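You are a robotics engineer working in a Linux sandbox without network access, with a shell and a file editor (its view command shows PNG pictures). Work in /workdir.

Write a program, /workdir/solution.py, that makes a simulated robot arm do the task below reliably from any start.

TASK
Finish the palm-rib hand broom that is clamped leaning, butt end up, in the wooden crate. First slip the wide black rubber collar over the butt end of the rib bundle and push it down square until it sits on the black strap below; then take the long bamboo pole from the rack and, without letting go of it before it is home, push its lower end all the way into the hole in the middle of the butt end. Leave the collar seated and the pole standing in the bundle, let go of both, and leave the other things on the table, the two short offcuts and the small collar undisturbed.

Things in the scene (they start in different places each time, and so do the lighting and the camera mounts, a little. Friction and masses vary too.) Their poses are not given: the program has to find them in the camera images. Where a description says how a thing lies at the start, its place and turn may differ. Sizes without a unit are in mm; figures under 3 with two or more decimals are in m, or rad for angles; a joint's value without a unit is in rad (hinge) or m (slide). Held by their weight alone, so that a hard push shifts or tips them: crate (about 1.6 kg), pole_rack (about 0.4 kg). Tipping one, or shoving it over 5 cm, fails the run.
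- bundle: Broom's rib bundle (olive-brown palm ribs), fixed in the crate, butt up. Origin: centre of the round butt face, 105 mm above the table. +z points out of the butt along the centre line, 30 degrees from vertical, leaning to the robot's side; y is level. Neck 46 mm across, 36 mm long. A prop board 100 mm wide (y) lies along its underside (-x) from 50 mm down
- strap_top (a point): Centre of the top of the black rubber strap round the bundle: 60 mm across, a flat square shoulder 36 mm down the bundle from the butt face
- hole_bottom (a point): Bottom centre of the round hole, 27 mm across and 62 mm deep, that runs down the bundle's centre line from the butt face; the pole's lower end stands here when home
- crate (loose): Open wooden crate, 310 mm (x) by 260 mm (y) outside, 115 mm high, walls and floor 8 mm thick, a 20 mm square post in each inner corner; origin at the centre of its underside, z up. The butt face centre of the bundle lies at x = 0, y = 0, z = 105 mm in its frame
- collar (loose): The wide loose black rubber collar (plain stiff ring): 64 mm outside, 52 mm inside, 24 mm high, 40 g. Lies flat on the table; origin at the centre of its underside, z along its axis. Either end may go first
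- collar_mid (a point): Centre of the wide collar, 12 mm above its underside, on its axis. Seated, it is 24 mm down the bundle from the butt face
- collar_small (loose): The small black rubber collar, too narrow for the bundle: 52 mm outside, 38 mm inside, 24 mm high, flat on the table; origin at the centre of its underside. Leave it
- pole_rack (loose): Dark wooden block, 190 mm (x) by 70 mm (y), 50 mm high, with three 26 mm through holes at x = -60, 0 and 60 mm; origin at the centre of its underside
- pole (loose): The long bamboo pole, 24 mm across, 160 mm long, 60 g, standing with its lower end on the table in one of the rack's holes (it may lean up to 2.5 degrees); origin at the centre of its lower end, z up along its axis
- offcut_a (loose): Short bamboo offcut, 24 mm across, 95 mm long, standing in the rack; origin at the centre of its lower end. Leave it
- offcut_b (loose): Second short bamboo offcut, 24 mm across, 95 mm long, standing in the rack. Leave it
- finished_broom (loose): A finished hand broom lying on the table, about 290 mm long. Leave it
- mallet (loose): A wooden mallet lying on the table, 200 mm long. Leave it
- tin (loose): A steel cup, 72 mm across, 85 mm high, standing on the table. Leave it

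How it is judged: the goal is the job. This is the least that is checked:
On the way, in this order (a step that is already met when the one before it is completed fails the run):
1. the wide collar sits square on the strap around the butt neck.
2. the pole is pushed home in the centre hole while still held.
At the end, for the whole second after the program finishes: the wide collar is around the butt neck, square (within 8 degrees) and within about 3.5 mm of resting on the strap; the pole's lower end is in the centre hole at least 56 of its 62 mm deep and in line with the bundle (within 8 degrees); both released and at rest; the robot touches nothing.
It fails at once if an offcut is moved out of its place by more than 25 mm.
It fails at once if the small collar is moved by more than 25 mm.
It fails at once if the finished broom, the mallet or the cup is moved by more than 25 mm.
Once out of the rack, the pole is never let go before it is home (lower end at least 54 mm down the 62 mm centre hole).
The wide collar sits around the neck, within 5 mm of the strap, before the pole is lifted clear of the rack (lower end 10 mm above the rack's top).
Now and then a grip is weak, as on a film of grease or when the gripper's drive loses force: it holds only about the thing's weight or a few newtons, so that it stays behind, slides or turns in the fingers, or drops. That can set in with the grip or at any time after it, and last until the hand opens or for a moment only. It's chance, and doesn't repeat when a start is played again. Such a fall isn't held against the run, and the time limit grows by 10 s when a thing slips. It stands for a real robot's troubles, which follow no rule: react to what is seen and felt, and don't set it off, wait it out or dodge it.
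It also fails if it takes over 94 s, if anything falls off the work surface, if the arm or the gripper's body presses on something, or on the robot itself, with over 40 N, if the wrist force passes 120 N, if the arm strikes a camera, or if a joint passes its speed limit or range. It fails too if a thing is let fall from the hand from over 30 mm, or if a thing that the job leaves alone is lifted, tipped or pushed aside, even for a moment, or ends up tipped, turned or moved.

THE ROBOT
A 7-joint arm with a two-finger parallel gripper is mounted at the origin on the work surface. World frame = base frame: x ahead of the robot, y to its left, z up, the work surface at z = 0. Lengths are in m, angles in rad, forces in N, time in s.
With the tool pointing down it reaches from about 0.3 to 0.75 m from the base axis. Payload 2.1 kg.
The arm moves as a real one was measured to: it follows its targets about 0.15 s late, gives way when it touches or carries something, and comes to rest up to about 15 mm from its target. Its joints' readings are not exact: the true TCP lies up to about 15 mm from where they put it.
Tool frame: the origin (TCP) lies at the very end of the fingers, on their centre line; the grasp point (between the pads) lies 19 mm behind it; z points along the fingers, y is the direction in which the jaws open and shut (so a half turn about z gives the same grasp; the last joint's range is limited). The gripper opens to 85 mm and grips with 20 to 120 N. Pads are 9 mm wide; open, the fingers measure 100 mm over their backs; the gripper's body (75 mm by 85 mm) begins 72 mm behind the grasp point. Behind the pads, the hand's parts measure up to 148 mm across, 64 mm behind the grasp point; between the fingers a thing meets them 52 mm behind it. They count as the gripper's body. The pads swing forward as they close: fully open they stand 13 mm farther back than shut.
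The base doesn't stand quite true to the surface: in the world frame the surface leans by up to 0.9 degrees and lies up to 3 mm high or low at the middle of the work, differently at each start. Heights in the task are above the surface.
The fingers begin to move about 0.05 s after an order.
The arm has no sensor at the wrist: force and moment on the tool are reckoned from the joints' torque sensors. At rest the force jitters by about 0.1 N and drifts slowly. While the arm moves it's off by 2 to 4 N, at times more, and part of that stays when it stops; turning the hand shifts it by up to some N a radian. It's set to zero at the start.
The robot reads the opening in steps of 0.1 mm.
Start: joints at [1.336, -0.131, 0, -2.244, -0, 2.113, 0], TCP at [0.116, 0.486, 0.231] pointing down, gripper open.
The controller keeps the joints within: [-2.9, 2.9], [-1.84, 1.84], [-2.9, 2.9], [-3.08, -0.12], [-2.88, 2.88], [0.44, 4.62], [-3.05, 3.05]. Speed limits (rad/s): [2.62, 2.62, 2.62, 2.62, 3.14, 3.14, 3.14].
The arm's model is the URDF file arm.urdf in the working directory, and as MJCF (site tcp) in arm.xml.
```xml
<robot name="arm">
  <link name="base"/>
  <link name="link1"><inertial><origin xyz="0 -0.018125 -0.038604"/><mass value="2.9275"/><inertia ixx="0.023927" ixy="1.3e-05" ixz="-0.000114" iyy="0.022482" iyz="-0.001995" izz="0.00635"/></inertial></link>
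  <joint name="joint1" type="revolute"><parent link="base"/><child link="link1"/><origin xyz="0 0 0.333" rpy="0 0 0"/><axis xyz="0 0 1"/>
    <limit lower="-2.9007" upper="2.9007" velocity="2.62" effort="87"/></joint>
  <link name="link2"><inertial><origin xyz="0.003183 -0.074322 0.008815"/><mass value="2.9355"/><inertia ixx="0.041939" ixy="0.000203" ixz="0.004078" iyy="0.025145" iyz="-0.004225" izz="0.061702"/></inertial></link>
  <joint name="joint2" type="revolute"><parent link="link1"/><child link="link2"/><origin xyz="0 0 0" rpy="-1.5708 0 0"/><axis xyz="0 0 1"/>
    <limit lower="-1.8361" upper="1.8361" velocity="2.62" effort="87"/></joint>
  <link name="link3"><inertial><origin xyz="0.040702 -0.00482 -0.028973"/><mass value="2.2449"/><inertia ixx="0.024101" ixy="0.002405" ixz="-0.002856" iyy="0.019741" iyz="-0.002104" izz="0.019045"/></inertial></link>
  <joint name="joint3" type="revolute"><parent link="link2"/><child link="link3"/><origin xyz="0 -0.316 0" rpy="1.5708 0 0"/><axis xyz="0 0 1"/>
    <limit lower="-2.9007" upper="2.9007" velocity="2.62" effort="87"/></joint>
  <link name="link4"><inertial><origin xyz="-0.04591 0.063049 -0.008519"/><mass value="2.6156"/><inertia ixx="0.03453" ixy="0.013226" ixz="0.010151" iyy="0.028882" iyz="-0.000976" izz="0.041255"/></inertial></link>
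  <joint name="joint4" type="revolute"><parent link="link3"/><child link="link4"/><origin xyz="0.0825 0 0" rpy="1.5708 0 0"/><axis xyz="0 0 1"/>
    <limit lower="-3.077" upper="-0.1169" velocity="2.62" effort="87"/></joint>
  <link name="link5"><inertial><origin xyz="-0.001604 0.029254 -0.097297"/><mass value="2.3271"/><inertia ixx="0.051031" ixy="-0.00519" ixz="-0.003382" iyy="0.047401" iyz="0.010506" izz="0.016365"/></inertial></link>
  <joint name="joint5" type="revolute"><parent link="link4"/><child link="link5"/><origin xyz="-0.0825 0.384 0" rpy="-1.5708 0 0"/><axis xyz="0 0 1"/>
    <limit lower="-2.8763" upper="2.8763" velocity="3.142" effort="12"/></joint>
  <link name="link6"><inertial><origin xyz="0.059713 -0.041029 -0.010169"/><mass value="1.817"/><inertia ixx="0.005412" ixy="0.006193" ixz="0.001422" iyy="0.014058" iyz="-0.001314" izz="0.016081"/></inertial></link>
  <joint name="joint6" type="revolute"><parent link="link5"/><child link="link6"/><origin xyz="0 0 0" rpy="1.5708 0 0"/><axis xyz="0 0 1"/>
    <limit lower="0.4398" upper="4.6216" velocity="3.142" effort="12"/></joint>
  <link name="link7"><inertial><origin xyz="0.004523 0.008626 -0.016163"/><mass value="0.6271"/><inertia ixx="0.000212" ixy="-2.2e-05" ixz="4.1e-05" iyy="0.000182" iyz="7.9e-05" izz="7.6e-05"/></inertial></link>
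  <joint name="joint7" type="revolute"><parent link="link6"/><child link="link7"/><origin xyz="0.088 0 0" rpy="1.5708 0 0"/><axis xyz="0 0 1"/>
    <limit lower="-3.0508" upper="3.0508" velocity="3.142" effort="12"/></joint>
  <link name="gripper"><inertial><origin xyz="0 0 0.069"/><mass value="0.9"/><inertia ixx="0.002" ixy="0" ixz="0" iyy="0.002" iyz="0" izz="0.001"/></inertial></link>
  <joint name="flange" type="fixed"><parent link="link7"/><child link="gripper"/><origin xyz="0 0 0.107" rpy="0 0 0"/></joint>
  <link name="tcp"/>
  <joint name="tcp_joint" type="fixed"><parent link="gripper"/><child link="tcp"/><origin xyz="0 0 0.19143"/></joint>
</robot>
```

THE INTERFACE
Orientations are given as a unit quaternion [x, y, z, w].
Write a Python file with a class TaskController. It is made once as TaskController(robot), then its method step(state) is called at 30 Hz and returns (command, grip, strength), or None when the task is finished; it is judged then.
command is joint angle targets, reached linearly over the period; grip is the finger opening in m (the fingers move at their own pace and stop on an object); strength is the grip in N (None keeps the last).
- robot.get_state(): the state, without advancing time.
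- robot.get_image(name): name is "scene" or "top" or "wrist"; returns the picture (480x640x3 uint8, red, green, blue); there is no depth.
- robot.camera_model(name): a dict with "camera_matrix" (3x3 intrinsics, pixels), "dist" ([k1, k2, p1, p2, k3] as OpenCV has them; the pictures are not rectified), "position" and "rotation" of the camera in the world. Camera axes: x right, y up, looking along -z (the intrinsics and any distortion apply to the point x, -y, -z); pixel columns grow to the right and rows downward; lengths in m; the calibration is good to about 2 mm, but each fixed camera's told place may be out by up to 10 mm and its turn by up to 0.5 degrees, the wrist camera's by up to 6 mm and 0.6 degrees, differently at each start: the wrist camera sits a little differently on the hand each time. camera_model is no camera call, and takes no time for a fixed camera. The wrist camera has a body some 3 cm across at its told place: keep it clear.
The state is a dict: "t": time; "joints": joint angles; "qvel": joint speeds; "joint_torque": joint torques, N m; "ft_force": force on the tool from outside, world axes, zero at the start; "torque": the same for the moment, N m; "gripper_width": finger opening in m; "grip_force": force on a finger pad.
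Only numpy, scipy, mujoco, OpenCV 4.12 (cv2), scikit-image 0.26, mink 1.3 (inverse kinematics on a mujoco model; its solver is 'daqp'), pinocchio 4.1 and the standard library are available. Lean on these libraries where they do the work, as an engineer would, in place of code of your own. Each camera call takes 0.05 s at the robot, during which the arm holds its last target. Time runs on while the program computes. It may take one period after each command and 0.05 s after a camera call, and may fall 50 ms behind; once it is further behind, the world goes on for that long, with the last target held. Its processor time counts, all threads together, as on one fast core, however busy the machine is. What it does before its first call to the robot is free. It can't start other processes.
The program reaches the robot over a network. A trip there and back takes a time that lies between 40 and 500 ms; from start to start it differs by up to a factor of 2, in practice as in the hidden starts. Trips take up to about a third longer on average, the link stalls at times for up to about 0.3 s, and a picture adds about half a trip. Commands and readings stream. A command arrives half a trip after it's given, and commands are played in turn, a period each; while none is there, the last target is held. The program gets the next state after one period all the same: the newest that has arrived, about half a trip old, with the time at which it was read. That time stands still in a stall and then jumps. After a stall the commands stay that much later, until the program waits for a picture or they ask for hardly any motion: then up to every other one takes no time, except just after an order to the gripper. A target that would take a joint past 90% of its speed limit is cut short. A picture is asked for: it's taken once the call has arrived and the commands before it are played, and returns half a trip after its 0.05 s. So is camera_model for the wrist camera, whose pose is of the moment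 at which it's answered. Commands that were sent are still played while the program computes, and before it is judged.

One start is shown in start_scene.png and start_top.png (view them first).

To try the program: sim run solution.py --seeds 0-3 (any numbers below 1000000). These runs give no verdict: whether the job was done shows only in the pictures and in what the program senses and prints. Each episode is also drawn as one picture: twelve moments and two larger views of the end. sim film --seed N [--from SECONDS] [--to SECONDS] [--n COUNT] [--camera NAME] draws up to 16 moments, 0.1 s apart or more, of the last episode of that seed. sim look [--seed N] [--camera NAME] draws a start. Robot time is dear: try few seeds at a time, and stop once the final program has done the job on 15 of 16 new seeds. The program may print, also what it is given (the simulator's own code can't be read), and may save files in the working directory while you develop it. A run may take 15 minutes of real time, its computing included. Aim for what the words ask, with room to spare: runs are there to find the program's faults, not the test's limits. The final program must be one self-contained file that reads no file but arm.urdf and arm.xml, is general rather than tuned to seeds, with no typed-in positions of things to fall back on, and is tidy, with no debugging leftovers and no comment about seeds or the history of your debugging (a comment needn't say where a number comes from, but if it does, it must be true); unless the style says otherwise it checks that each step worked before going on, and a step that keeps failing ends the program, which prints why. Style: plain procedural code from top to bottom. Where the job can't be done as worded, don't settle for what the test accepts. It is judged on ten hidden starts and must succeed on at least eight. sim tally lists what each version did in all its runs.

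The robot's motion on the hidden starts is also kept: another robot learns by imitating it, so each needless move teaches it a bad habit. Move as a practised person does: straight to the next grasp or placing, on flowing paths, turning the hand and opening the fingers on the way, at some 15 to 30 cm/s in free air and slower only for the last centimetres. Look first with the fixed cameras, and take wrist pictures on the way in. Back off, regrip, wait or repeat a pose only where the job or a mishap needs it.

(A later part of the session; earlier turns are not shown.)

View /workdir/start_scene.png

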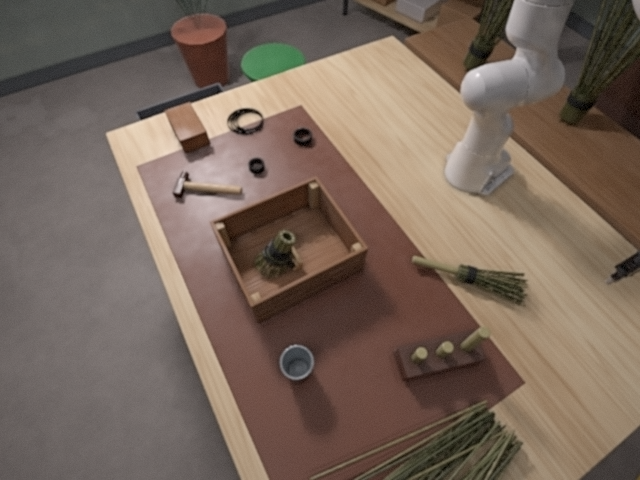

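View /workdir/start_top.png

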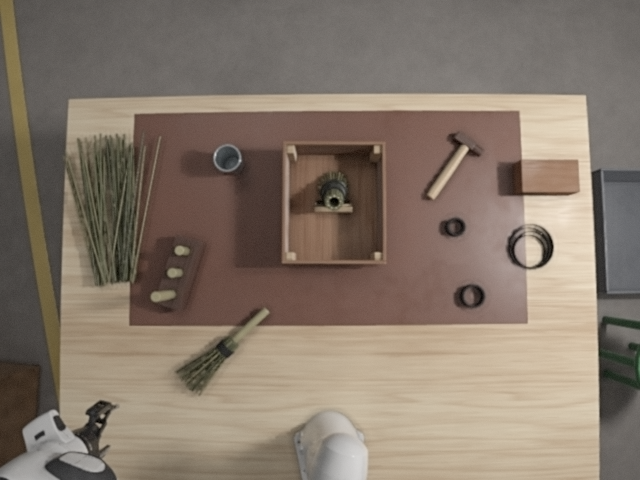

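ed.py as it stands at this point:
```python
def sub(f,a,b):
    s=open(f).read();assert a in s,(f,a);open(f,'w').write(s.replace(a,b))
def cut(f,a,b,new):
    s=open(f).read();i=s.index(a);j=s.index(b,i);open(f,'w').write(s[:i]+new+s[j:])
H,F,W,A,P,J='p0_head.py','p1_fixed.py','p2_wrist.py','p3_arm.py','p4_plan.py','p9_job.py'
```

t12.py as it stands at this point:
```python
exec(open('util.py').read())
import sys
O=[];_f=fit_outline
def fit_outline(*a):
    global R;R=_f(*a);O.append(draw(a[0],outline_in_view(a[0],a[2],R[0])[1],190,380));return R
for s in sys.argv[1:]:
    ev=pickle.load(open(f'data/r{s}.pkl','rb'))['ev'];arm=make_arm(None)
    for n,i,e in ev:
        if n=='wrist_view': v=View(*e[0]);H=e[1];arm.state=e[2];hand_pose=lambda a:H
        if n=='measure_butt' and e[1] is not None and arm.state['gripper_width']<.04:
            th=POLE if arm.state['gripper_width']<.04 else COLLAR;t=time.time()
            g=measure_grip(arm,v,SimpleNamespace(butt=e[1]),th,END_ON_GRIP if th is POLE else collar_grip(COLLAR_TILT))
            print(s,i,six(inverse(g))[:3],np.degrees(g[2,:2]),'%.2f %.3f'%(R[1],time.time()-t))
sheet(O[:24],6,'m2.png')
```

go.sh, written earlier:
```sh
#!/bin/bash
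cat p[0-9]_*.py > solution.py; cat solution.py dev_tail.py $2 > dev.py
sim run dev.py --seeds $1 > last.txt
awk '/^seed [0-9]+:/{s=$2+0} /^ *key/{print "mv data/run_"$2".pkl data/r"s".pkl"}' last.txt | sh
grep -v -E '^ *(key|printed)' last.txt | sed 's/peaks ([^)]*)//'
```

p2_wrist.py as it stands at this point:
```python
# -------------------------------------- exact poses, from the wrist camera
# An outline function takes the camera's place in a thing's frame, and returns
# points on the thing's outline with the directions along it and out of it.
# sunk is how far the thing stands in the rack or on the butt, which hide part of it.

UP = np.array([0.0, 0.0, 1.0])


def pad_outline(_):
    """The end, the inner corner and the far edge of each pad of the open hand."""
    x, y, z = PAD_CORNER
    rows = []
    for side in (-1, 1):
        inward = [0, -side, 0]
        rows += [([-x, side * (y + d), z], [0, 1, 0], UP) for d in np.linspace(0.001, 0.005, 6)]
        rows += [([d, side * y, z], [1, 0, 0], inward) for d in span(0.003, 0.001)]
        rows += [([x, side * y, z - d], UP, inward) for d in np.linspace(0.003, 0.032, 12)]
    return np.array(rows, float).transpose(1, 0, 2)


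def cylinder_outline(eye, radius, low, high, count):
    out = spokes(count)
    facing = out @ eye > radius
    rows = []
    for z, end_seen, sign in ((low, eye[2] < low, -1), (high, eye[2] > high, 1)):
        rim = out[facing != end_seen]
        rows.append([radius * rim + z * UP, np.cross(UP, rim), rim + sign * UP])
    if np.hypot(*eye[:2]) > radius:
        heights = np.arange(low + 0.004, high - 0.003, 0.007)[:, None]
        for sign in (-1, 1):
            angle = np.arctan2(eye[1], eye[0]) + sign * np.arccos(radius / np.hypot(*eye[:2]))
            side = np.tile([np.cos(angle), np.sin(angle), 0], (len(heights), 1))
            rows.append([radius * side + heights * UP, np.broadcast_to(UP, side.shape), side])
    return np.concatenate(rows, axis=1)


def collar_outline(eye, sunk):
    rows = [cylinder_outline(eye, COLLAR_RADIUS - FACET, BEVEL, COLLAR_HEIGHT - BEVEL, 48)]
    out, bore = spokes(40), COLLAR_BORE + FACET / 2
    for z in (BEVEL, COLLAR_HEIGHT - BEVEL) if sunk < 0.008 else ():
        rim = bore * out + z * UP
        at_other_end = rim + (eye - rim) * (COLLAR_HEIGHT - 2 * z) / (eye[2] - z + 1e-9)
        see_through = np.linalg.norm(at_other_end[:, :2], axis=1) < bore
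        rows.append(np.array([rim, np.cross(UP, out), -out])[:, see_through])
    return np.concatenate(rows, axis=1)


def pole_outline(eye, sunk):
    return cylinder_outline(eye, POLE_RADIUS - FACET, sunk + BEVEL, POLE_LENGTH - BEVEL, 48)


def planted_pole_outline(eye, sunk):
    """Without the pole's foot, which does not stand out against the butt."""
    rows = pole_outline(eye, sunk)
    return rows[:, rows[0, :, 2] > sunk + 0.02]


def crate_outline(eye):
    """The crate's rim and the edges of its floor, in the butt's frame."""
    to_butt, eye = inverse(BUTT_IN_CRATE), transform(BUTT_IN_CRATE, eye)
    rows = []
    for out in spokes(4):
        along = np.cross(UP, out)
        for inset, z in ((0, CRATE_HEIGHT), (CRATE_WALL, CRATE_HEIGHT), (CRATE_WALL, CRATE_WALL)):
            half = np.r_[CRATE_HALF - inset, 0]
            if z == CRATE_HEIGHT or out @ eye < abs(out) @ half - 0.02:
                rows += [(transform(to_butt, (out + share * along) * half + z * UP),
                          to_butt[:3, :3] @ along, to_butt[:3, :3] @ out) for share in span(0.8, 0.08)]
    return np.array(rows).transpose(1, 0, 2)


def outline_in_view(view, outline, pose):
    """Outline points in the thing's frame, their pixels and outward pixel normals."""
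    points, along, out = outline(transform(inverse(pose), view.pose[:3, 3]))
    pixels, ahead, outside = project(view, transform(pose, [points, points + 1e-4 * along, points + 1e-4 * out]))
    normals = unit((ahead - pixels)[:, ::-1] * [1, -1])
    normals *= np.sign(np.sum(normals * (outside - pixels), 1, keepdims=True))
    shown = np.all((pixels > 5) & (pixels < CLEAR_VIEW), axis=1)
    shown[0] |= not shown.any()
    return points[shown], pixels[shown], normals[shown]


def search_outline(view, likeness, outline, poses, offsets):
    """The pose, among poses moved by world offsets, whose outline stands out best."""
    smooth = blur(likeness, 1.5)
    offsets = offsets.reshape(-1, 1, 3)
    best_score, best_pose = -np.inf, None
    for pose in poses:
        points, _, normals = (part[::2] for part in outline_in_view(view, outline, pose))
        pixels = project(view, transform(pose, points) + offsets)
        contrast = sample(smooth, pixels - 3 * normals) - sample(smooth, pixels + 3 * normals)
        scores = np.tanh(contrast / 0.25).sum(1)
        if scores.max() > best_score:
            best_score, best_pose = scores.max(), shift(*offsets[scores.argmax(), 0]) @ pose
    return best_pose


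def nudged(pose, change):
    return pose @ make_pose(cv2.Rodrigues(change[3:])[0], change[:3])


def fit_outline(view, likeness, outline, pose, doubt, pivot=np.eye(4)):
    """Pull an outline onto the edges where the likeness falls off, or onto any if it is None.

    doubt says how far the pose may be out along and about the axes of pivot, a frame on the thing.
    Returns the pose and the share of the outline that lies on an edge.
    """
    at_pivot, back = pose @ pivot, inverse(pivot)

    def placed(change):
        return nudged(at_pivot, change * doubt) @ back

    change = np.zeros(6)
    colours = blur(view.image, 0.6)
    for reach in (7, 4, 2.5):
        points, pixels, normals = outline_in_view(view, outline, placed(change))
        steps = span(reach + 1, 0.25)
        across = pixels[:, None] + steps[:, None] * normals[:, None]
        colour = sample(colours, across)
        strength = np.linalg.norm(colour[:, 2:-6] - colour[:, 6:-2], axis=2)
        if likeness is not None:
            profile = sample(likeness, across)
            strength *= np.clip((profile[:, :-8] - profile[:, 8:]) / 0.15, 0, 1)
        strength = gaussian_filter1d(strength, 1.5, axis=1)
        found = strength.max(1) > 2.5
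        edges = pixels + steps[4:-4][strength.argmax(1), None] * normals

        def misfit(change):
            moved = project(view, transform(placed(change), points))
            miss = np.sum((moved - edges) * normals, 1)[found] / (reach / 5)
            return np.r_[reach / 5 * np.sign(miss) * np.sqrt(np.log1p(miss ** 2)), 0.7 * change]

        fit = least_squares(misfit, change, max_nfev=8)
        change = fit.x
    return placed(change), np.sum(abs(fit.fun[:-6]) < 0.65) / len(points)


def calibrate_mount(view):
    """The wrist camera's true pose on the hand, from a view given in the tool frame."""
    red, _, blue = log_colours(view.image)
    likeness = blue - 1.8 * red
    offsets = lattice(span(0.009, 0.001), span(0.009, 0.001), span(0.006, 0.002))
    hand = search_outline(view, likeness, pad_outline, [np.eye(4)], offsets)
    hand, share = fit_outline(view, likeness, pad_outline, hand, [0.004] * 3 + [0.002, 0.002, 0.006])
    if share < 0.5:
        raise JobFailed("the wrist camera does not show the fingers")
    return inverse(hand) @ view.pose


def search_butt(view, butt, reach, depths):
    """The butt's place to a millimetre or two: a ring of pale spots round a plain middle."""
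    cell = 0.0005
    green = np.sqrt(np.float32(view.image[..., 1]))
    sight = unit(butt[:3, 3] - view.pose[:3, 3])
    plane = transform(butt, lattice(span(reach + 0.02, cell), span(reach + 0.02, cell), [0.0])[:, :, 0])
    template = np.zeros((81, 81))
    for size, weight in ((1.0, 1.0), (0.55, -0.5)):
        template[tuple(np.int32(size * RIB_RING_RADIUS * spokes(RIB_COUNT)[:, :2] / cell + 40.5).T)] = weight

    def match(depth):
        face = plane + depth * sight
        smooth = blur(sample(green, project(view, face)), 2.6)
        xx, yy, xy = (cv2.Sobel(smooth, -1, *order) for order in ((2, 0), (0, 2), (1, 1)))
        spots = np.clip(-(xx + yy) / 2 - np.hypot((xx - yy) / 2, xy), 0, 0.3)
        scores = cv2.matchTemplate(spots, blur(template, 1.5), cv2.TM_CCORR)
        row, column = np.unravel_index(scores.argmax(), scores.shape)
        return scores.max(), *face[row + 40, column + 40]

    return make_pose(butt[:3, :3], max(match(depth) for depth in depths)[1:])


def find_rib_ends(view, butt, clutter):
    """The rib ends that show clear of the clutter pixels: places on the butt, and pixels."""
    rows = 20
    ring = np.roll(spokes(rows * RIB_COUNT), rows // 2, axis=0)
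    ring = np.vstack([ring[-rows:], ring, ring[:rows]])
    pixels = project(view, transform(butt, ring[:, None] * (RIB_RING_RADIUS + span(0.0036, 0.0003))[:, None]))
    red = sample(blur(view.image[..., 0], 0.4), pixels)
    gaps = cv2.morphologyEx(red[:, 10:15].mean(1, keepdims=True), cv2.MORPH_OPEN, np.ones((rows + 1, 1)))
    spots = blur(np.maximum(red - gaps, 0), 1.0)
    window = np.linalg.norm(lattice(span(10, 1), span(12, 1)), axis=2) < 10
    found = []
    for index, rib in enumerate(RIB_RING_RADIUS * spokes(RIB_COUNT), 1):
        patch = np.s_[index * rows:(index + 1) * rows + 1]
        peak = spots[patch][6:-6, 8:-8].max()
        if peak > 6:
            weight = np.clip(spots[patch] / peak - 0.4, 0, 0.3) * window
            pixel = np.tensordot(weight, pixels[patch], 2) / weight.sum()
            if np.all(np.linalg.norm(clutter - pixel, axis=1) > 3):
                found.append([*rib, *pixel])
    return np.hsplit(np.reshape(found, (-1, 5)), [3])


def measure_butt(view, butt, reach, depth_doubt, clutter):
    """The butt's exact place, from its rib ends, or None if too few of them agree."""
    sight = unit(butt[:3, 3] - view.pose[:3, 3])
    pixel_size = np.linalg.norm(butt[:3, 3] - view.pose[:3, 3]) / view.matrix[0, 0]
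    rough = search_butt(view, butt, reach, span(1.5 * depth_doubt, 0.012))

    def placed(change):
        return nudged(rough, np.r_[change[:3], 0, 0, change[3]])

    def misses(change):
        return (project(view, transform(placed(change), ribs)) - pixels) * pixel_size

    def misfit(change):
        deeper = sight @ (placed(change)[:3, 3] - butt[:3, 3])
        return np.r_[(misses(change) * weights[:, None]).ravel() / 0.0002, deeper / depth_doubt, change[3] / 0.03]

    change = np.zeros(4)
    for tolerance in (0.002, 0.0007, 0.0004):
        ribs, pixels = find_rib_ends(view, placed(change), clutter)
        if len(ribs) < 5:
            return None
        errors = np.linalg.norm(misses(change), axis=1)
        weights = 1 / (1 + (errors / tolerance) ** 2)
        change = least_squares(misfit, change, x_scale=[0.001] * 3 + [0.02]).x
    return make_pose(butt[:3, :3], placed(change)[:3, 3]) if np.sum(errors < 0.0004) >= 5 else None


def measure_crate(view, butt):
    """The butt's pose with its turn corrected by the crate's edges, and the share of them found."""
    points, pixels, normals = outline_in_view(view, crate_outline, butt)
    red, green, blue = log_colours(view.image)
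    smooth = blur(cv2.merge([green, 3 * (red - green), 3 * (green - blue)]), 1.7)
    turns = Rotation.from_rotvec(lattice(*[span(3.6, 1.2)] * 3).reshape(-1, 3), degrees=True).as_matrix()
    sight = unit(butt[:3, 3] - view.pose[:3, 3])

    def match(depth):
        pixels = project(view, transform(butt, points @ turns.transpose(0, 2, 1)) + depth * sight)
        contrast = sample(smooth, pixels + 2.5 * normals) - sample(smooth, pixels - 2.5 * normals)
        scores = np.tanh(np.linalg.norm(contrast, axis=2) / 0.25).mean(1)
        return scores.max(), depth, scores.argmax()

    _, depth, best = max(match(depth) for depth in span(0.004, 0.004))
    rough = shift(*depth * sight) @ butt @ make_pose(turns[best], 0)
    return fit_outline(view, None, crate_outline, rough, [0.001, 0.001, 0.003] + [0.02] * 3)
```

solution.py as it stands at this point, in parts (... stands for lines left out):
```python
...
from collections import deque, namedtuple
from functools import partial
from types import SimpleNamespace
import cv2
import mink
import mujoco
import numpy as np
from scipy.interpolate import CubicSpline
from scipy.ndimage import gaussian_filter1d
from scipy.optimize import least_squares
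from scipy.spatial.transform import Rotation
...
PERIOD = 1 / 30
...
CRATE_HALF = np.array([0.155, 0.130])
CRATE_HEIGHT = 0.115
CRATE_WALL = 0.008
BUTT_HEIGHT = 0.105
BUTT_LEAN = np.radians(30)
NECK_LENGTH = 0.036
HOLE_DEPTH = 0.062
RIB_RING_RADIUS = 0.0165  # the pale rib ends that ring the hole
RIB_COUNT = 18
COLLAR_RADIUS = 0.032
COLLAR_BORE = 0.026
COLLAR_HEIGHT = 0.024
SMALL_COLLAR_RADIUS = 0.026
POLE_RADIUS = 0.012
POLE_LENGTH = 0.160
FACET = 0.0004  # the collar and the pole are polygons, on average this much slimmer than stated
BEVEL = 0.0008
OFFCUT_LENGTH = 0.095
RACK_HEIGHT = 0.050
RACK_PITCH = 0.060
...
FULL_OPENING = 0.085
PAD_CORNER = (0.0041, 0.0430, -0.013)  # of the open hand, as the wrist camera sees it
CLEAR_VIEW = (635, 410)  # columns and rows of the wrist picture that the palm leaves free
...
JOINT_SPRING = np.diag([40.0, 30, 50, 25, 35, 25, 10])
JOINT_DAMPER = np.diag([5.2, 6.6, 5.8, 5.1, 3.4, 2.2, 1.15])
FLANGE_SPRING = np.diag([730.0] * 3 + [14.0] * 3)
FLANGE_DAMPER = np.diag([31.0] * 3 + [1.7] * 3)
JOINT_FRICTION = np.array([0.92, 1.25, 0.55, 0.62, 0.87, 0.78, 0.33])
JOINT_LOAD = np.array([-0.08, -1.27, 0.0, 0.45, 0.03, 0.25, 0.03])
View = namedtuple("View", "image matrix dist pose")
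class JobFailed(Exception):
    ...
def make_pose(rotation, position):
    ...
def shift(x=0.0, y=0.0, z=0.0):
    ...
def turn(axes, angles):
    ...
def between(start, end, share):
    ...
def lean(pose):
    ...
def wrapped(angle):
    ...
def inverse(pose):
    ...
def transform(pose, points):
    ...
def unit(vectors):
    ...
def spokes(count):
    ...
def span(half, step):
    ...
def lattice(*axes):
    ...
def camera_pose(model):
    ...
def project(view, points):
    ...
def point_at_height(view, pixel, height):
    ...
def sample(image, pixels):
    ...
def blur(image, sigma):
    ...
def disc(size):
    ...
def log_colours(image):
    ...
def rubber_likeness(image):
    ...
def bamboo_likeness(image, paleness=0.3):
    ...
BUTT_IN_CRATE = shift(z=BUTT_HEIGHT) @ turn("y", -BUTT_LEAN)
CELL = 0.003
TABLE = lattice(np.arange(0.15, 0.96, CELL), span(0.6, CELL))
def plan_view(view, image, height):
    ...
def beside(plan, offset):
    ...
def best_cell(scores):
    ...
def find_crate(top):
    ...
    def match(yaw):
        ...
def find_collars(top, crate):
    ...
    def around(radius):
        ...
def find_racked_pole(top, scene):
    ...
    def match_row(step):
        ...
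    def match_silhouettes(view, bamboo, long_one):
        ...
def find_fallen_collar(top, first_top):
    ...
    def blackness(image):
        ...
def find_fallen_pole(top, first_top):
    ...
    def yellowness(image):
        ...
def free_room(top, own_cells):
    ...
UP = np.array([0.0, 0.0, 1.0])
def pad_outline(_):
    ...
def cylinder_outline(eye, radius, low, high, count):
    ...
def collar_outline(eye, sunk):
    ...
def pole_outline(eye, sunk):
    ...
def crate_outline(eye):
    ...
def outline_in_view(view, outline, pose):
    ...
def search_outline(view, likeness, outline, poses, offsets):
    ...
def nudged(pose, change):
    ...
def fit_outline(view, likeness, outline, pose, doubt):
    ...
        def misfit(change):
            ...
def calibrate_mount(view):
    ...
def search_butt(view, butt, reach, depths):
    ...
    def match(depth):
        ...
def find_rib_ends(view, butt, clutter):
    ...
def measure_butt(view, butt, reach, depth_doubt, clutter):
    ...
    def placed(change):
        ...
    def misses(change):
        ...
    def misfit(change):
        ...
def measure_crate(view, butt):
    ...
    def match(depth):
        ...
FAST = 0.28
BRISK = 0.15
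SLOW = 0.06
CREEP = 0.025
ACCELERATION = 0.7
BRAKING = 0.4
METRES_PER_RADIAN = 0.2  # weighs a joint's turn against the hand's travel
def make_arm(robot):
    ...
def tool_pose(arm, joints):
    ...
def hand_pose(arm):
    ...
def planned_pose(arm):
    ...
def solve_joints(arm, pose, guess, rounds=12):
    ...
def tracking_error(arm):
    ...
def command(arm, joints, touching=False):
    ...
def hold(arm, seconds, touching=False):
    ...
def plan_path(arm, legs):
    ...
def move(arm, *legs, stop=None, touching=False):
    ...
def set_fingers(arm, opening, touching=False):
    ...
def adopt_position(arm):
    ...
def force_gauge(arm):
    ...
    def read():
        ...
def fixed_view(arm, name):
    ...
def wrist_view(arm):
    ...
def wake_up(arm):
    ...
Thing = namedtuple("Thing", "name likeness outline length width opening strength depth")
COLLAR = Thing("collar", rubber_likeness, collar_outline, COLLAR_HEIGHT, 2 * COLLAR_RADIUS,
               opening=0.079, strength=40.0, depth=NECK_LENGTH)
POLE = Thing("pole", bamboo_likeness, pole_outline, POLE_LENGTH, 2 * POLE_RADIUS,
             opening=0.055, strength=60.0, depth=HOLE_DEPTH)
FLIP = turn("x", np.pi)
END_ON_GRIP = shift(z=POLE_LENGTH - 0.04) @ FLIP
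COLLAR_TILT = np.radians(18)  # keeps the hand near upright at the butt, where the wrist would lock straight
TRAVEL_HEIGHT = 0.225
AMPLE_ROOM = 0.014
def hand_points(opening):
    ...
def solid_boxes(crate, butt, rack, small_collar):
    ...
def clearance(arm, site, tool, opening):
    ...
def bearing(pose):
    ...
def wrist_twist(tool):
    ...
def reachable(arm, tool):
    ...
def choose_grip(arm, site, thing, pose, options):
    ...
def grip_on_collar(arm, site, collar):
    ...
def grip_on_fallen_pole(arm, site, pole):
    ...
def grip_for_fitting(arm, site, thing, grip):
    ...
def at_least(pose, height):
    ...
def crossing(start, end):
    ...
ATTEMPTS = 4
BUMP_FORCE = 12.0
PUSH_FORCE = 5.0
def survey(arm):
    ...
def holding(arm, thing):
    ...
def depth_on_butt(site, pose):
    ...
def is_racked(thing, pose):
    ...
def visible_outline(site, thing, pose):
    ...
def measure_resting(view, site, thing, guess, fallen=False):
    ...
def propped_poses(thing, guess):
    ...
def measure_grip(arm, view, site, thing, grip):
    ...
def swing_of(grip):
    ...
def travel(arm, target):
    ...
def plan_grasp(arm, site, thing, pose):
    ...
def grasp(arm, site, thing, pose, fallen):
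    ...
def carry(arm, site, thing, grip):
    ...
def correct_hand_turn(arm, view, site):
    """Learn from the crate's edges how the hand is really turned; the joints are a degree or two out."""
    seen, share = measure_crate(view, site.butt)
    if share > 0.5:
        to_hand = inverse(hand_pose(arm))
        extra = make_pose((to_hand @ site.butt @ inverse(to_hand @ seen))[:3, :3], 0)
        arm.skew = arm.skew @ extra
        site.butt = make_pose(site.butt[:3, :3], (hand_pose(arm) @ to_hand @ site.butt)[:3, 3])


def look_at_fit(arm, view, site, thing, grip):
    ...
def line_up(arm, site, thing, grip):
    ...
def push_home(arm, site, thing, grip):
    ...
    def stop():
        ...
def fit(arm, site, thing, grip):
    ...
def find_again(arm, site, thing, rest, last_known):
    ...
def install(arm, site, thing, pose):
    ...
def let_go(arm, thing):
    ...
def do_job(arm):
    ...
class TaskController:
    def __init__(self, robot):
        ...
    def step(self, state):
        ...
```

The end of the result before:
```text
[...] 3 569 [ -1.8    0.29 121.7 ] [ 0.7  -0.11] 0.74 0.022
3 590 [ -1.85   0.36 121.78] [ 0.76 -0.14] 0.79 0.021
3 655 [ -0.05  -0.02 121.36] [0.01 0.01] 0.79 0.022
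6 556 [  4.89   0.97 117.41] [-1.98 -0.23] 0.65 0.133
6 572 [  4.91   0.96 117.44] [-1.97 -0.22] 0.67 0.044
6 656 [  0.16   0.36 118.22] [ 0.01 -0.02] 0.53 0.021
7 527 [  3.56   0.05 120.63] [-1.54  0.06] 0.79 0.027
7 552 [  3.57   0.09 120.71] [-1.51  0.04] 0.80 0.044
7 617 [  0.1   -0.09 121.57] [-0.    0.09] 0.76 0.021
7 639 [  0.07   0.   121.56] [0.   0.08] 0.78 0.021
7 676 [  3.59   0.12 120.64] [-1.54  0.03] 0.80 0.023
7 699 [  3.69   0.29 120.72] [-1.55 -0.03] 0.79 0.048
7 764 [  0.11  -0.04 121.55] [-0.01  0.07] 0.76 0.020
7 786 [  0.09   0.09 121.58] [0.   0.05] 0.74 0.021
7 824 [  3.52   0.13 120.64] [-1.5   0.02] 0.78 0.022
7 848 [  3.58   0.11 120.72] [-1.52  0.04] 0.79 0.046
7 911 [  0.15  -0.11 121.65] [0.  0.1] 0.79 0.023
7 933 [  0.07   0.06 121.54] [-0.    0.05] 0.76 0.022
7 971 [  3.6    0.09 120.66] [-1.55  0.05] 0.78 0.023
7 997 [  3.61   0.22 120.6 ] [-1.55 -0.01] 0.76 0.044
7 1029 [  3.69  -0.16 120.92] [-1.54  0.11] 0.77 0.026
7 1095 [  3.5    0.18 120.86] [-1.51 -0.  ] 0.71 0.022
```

```bash
cd /workdir; python3 - <<'E'
from ed import *
sub(W,"    return placed(change), np.sum(abs(fit.fun[:-6]) < 0.65) / len(points)","    whole = outline(transform(inverse(pose), view.pose[:3, 3])).shape[1]\n    return placed(change), np.sum(abs(fit.fun[:-6]) < 0.65) / whole")
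sub(J,"    if share > 0.5:\n        to_hand","    if share > 0.2:\n        to_hand")
E
python3 t12.py 1 6; ./go.sh 4-11; python3 show.py 0 4 5 6 7 8 9 10 11 | cut -c1-120
```

```text
1 694 [  5.14   0.42 119.8 ] [-2.22 -0.23] 0.63 0.148
1 715 [  4.92   0.62 119.58] [-2.19 -0.31] 0.70 0.047
1 789 [ -0.07   0.04 120.89] [-0.01 -0.08] 0.78 0.022
6 556 [  4.89   0.97 117.41] [-1.98 -0.23] 0.65 0.143
6 572 [  4.91   0.96 117.44] [-1.97 -0.22] 0.67 0.048
6 656 [  0.16   0.36 118.22] [ 0.01 -0.02] 0.53 0.022
seed 4: ran (30.98 s, 0.63 s of it while the program computed)
  : {'wrist_N': 9.28, 'joint_speed': 0.47}
    No firm hold on the collar; going for it again.
    Done: the collar is seated and the pole stands in the bundle.
seed 5: ran (26.87 s, 0.63 s of it while the program computed)
  : {'wrist_N': 11.19, 'joint_speed': 0.27}
    Done: the collar is seated and the pole stands in the bundle.
seed 6: ran (30.62 s, 0.61 s of it while the program computed)
  : {'wrist_N': 11.69, 'joint_speed': 0.34}
    No firm hold on the collar; going for it again.
    Done: the collar is seated and the pole stands in the bundle.
seed 7: ran (25.79 s, 0.62 s of it while the program computed)
  : {'wrist_N': 11.65, 'joint_speed': 0.5}
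    Done: the collar is seated and the pole stands in the bundle.
seed 8: ran (27.32 s, 0.61 s of it while the program computed)
  : {'wrist_N': 10.3, 'joint_speed': 0.48}
    Done: the collar is seated and the pole stands in the bundle.
seed 9: ran (26.58 s, 0.6 s of it while the program computed)
  : {'wrist_N': 8.31, 'joint_speed': 0.47}
    Done: the collar is seated and the pole stands in the bundle.
seed 10: ran (27.52 s, 0.62 s of it while the program computed)
  : {'wrist_N': 11.27, 'joint_speed': 0.41}
    Done: the collar is seated and the pole stands in the bundle.
seed 11: ran (25.56 s, 0.57 s of it while the program computed)
  : {'wrist_N': 11.37, 'joint_speed': 0.45}
    Done: the collar is seated and the pole stands in the bundle.
seed 4 drawn, picture: /workdir/pics/film_33_4.png
seed 5 drawn, picture: /workdir/pics/film_33_5.png
seed 6 drawn, picture: /workdir/pics/film_33_6.png
seed 7 drawn, picture: /workdir/pics/film_33_7.png
seed 8 drawn, picture: /workdir/pics/film_33_8.png
seed 9 drawn, picture: /workdir/pics/film_33_9.png
seed 10 drawn, picture: /workdir/pics/film_33_10.png
seed 11 drawn, picture: /workdir/pics/film_33_11.png
8 run
seed 4
 pic 129 t=5.69 err [-1.04  0.17 -0.78] F [3.65 4.87 0.78] w 0.0850 0
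    collar_outline at [ 337.02 -276.37    3.96] inhand [16.58  5.44 51.29] [-17.64  -0.03] 0.53
 pic 230 t=9.23 err [0.29 0.06 0.67] F [3.42 4.58 0.56] w 0.0790 0
    collar_outline at [ 335.91 -274.93    3.12] inhand [ 2.63 -0.56 58.98] [-17.76   0.  ] 0.77
 pic 349 t=13.46 err [-0.94 -0.37 -0.4 ] F [0.97 4.55 0.3 ] w 0.0604 43
    collar_outline at [ 603.35 -133.71  131.48] inhand [ 4.18  0.12 -1.44] [-17.52   0.01] 0.83
    butt [ 7.03 -4.41 -2.63] thing on butt [-12.08   2.8   36.12   0.1    0.39  -0.04]
    crate [-0.32  0.34  1.2   0.37  0.45  0.48] 0.47
 pic 406 t=15.64 err [-1.68  0.3  -6.14] F [-5.04  3.97  6.  ] w 0.0604 44
    collar_outline at [ 651.85 -133.68   78.44] inhand [ 4.15  0.13 -1.35] [-17.53   0.01] 0.88
    butt [-0.57 -0.49  0.58] thing on butt [  0.76   0.38 -36.59  -0.07  -0.04  -0.04]
 pic 518 t=19.63 err [ 0.29  0.49 -0.97] F [4.94 4.8  1.04] w 0.0790 0
    pole_outline at [556.57 396.13   3.14] inhand [  0.09  -1.23 167.87] [ 0.63 -1.25] 0.69
 pic 680 t=25.23 err [-0.67  0.44 -0.46] F [2.98 4.26 0.22] w 0.0221 59
    pole_outline at [ 624.77 -136.37  124.32] inhand [ -0.87  -0.66 119.74] [0.29 0.24] 0.73
    butt [ 0.2  -0.49  0.67] thing on butt [-0.04  2.21 16.06  0.36 -0.21  0.02]
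    crate [-0.3   0.43  0.02 -0.37  0.37  0.1 ] 0.71
 pic 750 t=27.90 err [ 1.11 -0.25 -5.67] F [-3.73  3.84  7.96] w 0.0221 60
    planted_pole_outline at [ 667.22 -129.51   59.87] inhand [ -0.85  -0.74 119.77] [0.3 0.3] 0.83
    butt [-0.37  0.5   0.89] thing on butt [  1.42  -1.48 -63.63   0.01  -0.35  -0.04]
seed 5
 pic 130 t=5.83 err [-1.49  0.39 -1.31] F [ 4.55 -6.04 -0.65] w 0.0850 0
    collar_outline at [ 480.57 -251.39  -13.62] inhand [16.79  4.31 70.39] [-17.74   0.05] 0.83
 pic 264 t=10.61 err [-1.2   0.89 -1.81] F [ 2.25 -1.05 -0.22] w 0.0617 15
    collar_outline at [600.08 118.9  128.04] inhand [ 0.57 -2.25  2.89] [-15.98  -0.05] 0.89
    butt [ 0.26  0.18 -8.74] thing on butt [-9.52 -0.58 40.7  -0.11  2.06 -0.22]
    crate [-0.55  0.04  0.79  1.15  0.38  0.25] 0.41
 pic 323 t=12.90 err [-0.73 -0.25 -5.67] F [-4.64 -2.52  7.65] w 0.0606 43
    collar_outline at [649.96 101.27  68.09] inhand [-0.16 -2.26  2.34] [-15.98  -0.04] 0.85
    butt [ 0.76  0.02 -0.2 ] thing on butt [ -0.56   0.25 -36.    -0.01  -0.09   0.07]
 pic 418 t=16.37 err [ 0.87 -1.15  0.22] F [ 1.27 -1.6  -0.61] w 0.0790 0
    pole_outline at [377.13 370.18  -0.85] inhand [-14.24   7.8  170.61] [0.51 0.41] 0.97
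 pic 554 t=21.11 err [ 0.06 -1.08 -0.3 ] F [-1.9  -1.31 -0.78] w 0.0223 58
    pole_outline at [621.84 105.87 113.57] inhand [  2.17  -0.93 118.72] [-1.13 -0.4 ] 0.77
    butt [-3.73 -0.25  0.46] thing on butt [ 1.29  2.38 17.14  1.06 -0.21 -0.05]
    crate [-0.18 -0.12  0.09 -0.05  0.27 -0.2 ] 0.71
 pic 623 t=23.76 err [ 0.24  0.5  -7.29] F [-9.2  -1.81  6.43] w 0.0223 59
    planted_pole_outline at [660.44 100.92  49.94] inhand [  2.3   -1.28 118.48] [-1.12 -0.34] 0.65
    butt [ 0.24 -0.36  0.39] thing on butt [  0.5    0.55 -59.16  -0.11  -0.26   0.03]
seed 6
 pic 142 t=6.07 err [-1.8  -0.25 -0.86] F [ 0.12 -4.01 -0.8 ] w 0.0850 0
    collar_outline at [ 488.06 -374.29   -1.05] inhand [ 9.43  0.92 59.22] [-17.75   0.  ] 0.78
 pic 242 t=9.61 err [0.8  0.16 0.1 ] F [ 0.63 -6.24 -1.05] w 0.0790 0
    collar_outline at [ 483.4  -369.86   -0.37] inhand [-2.76 -0.88 59.55] [-17.71   0.04] 0.80
 pic 381 t=14.56 err [-1.07  3.59 -1.89] F [ 0.61 -3.2   1.38] w 0.0604 43
    collar_outline at [655.49  40.23 131.67] inhand [ 4.51  0.06 -0.67] [-16.93   0.15] 0.84
    butt [ 1.91  0.64 -2.34] thing on butt [-7.82 -6.58 36.55  0.01  1.09 -0.33]
    crate [-1.3  -1.31  2.01  1.59  0.33  0.01] 0.33
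 pic 437 t=16.83 err [-1.92  0.08 -7.56] F [-6.27 -3.93  9.29] w 0.0604 44
    collar_outline at [700.    25.31  76.48] inhand [ 4.62  0.13 -0.55] [-16.94   0.15] 0.81
    butt [-0.07  0.38  0.46] thing on butt [  0.36  -0.44 -34.49  -0.05  -0.07   0.06]
 pic 527 t=20.13 err [ 0.27  0.89 -0.11] F [-0.79  1.59  1.24] w 0.0790 0
    pole_outline at [464.94 251.2   10.42] inhand [-19.39  11.77 159.68] [1.01 0.4 ] 0.85
 pic 660 t=24.87 err [-0.03 -1.45 -0.48] F [-0.91 -0.58  0.52] w 0.0217 59
    pole_outline at [674.79  29.2  117.01] inhand [  2.17   0.76 123.2 ] [-0.83 -0.28] 0.70
    butt [-0.19  1.14 -0.18] thing on butt [-1.17  0.99 13.48  0.8   0.01 -0.  ]
    crate [-0.15 -0.19  1.43 -0.85  0.77 -0.09] 0.68
 pic 730 t=27.58 err [-0.39  0.22 -7.84] F [-7.68  0.01  8.41] w 0.0217 60
    planted_pole_outline at [716.    36.52  62.17] inhand [  2.38   0.51 123.4 ] [-0.82 -0.23] 0.63
    butt [-1.06 -0.39  0.52] thing on butt [  1.11   0.19 -58.75  -0.1   -0.02  -0.01]
seed 7
 pic 134 t=5.72 err [-1.1   1.19 -1.69] F [-3.   -1.96 -0.18] w 0.0850 0
    collar_outline at [ 586.39 -253.81   -1.78] inhand [13.68 -1.6  59.24] [-17.71   0.11] 0.75
 pic 243 t=9.54 err [-1.37  1.02 -0.41] F [-2.43 -2.26  0.45] w 0.0608 43
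    collar_outline at [572.54 -69.29 129.4 ] inhand [4.88 0.03 0.28] [-16.63   0.11] 0.80
    butt [-0.51  2.14 -0.31] thing on butt [-5.74 -4.67 32.09  0.14  1.38 -0.18]
    crate [ 0.08 -0.19  0.56  0.99 -0.26 -0.54] 0.34
 pic 295 t=11.80 err [-1.22  0.06 -5.05] F [-6.35 -3.14  6.65] w 0.0608 44
    collar_outline at [608.54 -78.55  72.76] inhand [4.78 0.23 0.18] [-16.65   0.1 ] 0.67
    butt [0.08 0.11 1.1 ] thing on butt [  0.    -0.31 -36.17  -0.12  -0.06  -0.08]
 pic 395 t=15.38 err [-0.08 -0.18 -0.24] F [-3.23 -2.94  0.45] w 0.0790 0
    pole_outline at [471.71 228.02   5.9 ] inhand [  5.53  -4.28 164.37] [1.21 0.24] 0.76
 pic 526 t=19.93 err [-0.32  1.35  0.17] F [-5.05 -1.22 -1.71] w 0.0218 59
    pole_outline at [582.32 -77.9  114.87] inhand [  2.87  -0.29 122.48] [-1.22  0.15] 0.77
    butt [-0.74 -0.26 -0.34] thing on butt [-0.84 -2.14 13.72 -1.18  0.09  0.02]
    crate [-0.4  -0.07 -0.54 -0.45  0.11  0.05] 0.72
 pic 599 t=22.73 err [-0.99 -0.73 -8.55] F [-11.45  -0.86   7.58] w 0.0218 60
    planted_pole_outline at [622.61 -73.94  52.86] inhand [  2.98  -0.56 122.64] [-1.22  0.26] 0.77
    butt [0.36 1.43 0.69] thing on butt [  1.2    0.08 -61.02   0.33  -0.42  -0.09]
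seed 8
 pic 143 t=6.29 err [-1.96 -0.29 -1.2 ] F [1.84 6.42 1.07] w 0.0850 0
    collar_outline at [ 410.74 -400.89   -0.69] inhand [ 9.72 -0.19 59.16] [-17.77  -0.  ] 0.80
 pic 283 t=11.28 err [-0.89  2.17 -1.24] F [-1.53  5.69 -1.58] w 0.0624 44
    collar_outline at [539.47  47.75 131.15] inhand [ 4.26  0.1  -0.83] [-17.41   0.1 ] 0.67
    butt [-2.98  3.7  -1.04] thing on butt [-3.08 -7.47 34.74  0.03  0.53 -0.19]
    crate [ 0.35 -0.16  0.73  0.71  0.47  0.28] 0.39
 pic 336 t=13.38 err [-1.32  0.09 -5.13] F [-6.83  5.13  3.48] w 0.0624 44
    collar_outline at [579.48  52.06  75.68] inhand [ 4.28  0.15 -0.67] [-17.42   0.1 ] 0.71
    butt [-0.22 -0.54  1.52] thing on butt [  0.39   0.49 -36.54  -0.1   -0.08  -0.08]
 pic 433 t=16.88 err [ 0.11  0.06 -0.42] F [ 4.1   8.13 -0.05] w 0.0790 0
    pole_outline at [483.47 325.71   3.59] inhand [  4.99  -3.04 166.87] [ 1.44 -0.11] 0.79
 pic 567 t=21.75 err [-0.23  1.34  1.02] F [ 2.59  8.05 -0.25] w 0.0217 61
    pole_outline at [554.01  46.1  116.91] inhand [  2.91  -0.51 122.85] [-1.18  0.24] 0.74
    butt [ 0.7  -0.59 -0.36] thing on butt [-2.2  -1.95 12.52 -1.14  0.07 -0.01]
    crate [-0.42  0.63  0.31 -0.68 -0.17  0.17] 0.79
 pic 631 t=24.23 err [ 0.23 -0.8  -5.39] F [-2.74  5.83  6.59] w 0.0218 62
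    planted_pole_outline at [591.21  57.93  54.15] inhand [  3.1   -0.76 123.13] [-1.18  0.31] 0.75
    butt [-0.12  0.28  1.32] thing on butt [  1.48  -0.31 -61.65   0.17  -0.24  -0.08]
seed 9
 pic 134 t=5.73 err [-1.57 -0.21 -1.12] F [-2.88 -2.55 -1.07] w 0.0850 0
    collar_outline at [ 495.14 -286.35   -2.07] inhand [-0.72 16.7  63.75] [-17.73  -0.01] 0.72
 pic 255 t=9.97 err [-1.49  1.04 -0.02] F [-2.93 -1.97 -1.12] w 0.0622 43
    collar_outline at [565.79  -7.62 131.52] inhand [ 4.33  0.28 -2.37] [-18.22   0.03] 0.73
    butt [-9.99 -4.2   2.44] thing on butt [ 3.88  0.35 31.7   0.06 -0.23 -0.03]
    crate [-1.31 -1.06  1.3   1.11  1.01  0.16] 0.29
 pic 308 t=12.04 err [-1.42  0.15 -5.29] F [-8.82 -2.91  3.37] w 0.0622 44
    collar_outline at [602.14 -18.75  78.12] inhand [ 4.2   0.34 -2.48] [-18.21   0.04] 0.85
    butt [0.   0.02 0.24] thing on butt [  0.18  -0.13 -36.32  -0.1   -0.06  -0.09]
 pic 414 t=15.88 err [ 0.26  0.05 -0.29] F [-3.14  1.08 -0.34] w 0.0790 0
    pole_outline at [493.46 400.67   9.18] inhand [  5.85  -0.45 161.17] [0.93 0.22] 0.76
 pic 562 t=21.13 err [-1.41  0.87  0.25] F [-4.46 -0.51 -1.89] w 0.0217 59
    pole_outline at [575.98 -20.06 120.84] inhand [  2.15  -0.13 122.  ] [-0.85  0.24] 0.70
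    butt [0.9  1.62 1.53] thing on butt [-2.04 -2.14 12.25 -0.76 -0.04  0.02]
    crate [-0.19 -0.18  0.06 -0.36 -0.08  0.05] 0.70
 pic 624 t=23.50 err [-0.1  -0.54 -5.26] F [-10.03   1.14   3.01] w 0.0217 60
    planted_pole_outline at [613.34 -12.93  60.46] inhand [  2.42  -0.14 122.34] [-0.86  0.23] 0.59
    butt [-0.09  0.09  1.21] thing on butt [  1.14   0.21 -59.81   0.2   -0.23  -0.08]
seed 10
 pic 132 t=5.99 err [-0.3  -1.88  0.85] F [-0.32  0.31 -0.13] w 0.0850 0
    collar_outline at [ 641.33 -238.86   -4.1 ] inhand [-2.07  9.55 63.88] [-17.65  -0.16] 0.81
 pic 260 t=10.50 err [-1.04  1.5  -0.42] F [ 0.49  1.99 -1.06] w 0.0622 43
    collar_outline at [580.23  51.63 129.59] inhand [ 3.56  0.12 -0.26] [-18.41   0.09] 0.77
    butt [ 0.28 -1.07 -1.6 ] thing on butt [-7.58 -1.48 34.21 -0.05 -0.6   0.18]
    crate [-1.05 -0.2   1.91  0.23  0.9  -0.11] 0.49
 pic 320 t=13.13 err [-2.63 -0.83 -8.58] F [-6.4   1.85  9.56] w 0.0622 44
    collar_outline at [626.19  44.5   79.95] inhand [ 3.29  0.31 -0.75] [-18.41   0.08] 0.83
    butt [-0.49 -0.21  1.57] thing on butt [  0.52   1.03 -36.02   0.18  -0.01  -0.01]
 pic 409 t=16.38 err [ 0.66 -0.13  0.07] F [ 0.05 -0.41 -0.02] w 0.0790 0
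    pole_outline at [548.46 353.83   9.5 ] inhand [ -9.24   7.23 160.44] [ 0.77 -0.08] 0.99
 pic 542 t=21.06 err [ 0.08 -1.22  0.05] F [-0.22 -1.02 -1.36] w 0.0221 59
    pole_outline at [598.87  50.08 124.4 ] inhand [  2.68   0.44 119.6 ] [-1.11 -0.21] 0.76
    butt [ 1.35 -0.38 -0.35] thing on butt [-2.7   3.14 16.74  1.08  0.05 -0.04]
    crate [-0.24 -0.02  0.68 -0.16  0.05  0.  ] 0.69
 pic 560 t=22.01 err [ 0.27  0.12 -0.17] F [ 0.01 -1.31 -1.27] w 0.0235 11
    pole_outline at [605.33  48.05 120.55] inhand [  2.78   0.83 119.97] [-1.05 -0.16] 0.74
    butt [-0.32 -0.15  0.46] thing on butt [ 1.12  0.6   9.32 -0.01 -0.08 -0.02]
 pic 625 t=24.42 err [ 0.5   1.14 -6.02] F [-5.44  0.25  5.66] w 0.0222 60
    planted_pole_outline at [640.87  42.91  59.66] inhand [  3.06   0.87 118.41] [-1.06 -0.36] 0.70
    butt [-0.36 -0.37  0.44] thing on butt [  2.14   0.83 -61.81  -0.19  -0.53   0.07]
seed 11
 pic 125 t=5.75 err [-0.49  0.86 -1.2 ] F [0.74 0.64 1.54] w 0.0850 0
    collar_outline at [ 495.15 -202.43   -3.37] inhand [14.98 -7.78 59.81] [-17.68   0.06] 0.78
 pic 237 t=9.72 err [-1.37  0.95 -0.58] F [-2.6   2.41  1.23] w 0.0614 43
    collar_outline at [604.95 -35.31 130.02] inhand [ 5.12 -0.01 -0.45] [-18.09   0.18] 0.80
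    butt [ 7.31  1.13 -8.14] thing on butt [-13.68  -4.47  40.71   0.2   -0.15  -0.08]
    crate [-0.45 -0.19  0.69  0.58 -0.16  0.02] 0.53
 pic 296 t=12.05 err [-1.67  0.08 -6.23] F [-9.32  2.65  8.14] w 0.0615 44
    collar_outline at [652.82 -46.75  70.2 ] inhand [ 4.76  0.46 -1.14] [-18.09   0.17] 0.75
    butt [ 0.31 -0.98  0.97] thing on butt [ -0.24   0.53 -35.78  -0.11  -0.05  -0.04]
 pic 377 t=15.04 err [ 0.25  0.48 -0.  ] F [ 0.13 -0.91  0.95] w 0.0790 0
    pole_outline at [580.77 187.82  -0.64] inhand [ -1.68  10.89 170.69] [-1.47  0.44] 0.95
 pic 506 t=19.71 err [ 0.27 -1.66 -0.01] F [-1.9  -0.65  0.06] w 0.0218 59
    pole_outline at [626.92 -45.73 111.17] inhand [ -3.52   0.42 123.5 ] [ 1.4  -0.03] 0.75
    butt [-1.94 -0.61 -0.11] thing on butt [-0.03 -2.58 12.64 -1.41  0.3  -0.01]
    crate [-0.17  0.38 -0.74 -0.79  0.63  0.22] 0.72
 pic 578 t=22.47 err [ 0.96  0.76 -7.87] F [-6.46  0.88  6.96] w 0.0218 59
    planted_pole_outline at [669.83 -42.29  52.43] inhand [ -3.42   0.51 123.39] [ 1.39 -0.1 ] 0.55
    butt [ 0.41 -0.4  -0.17] thing on butt [  0.74   1.14 -61.54  -0.06  -0.28   0.03]
```

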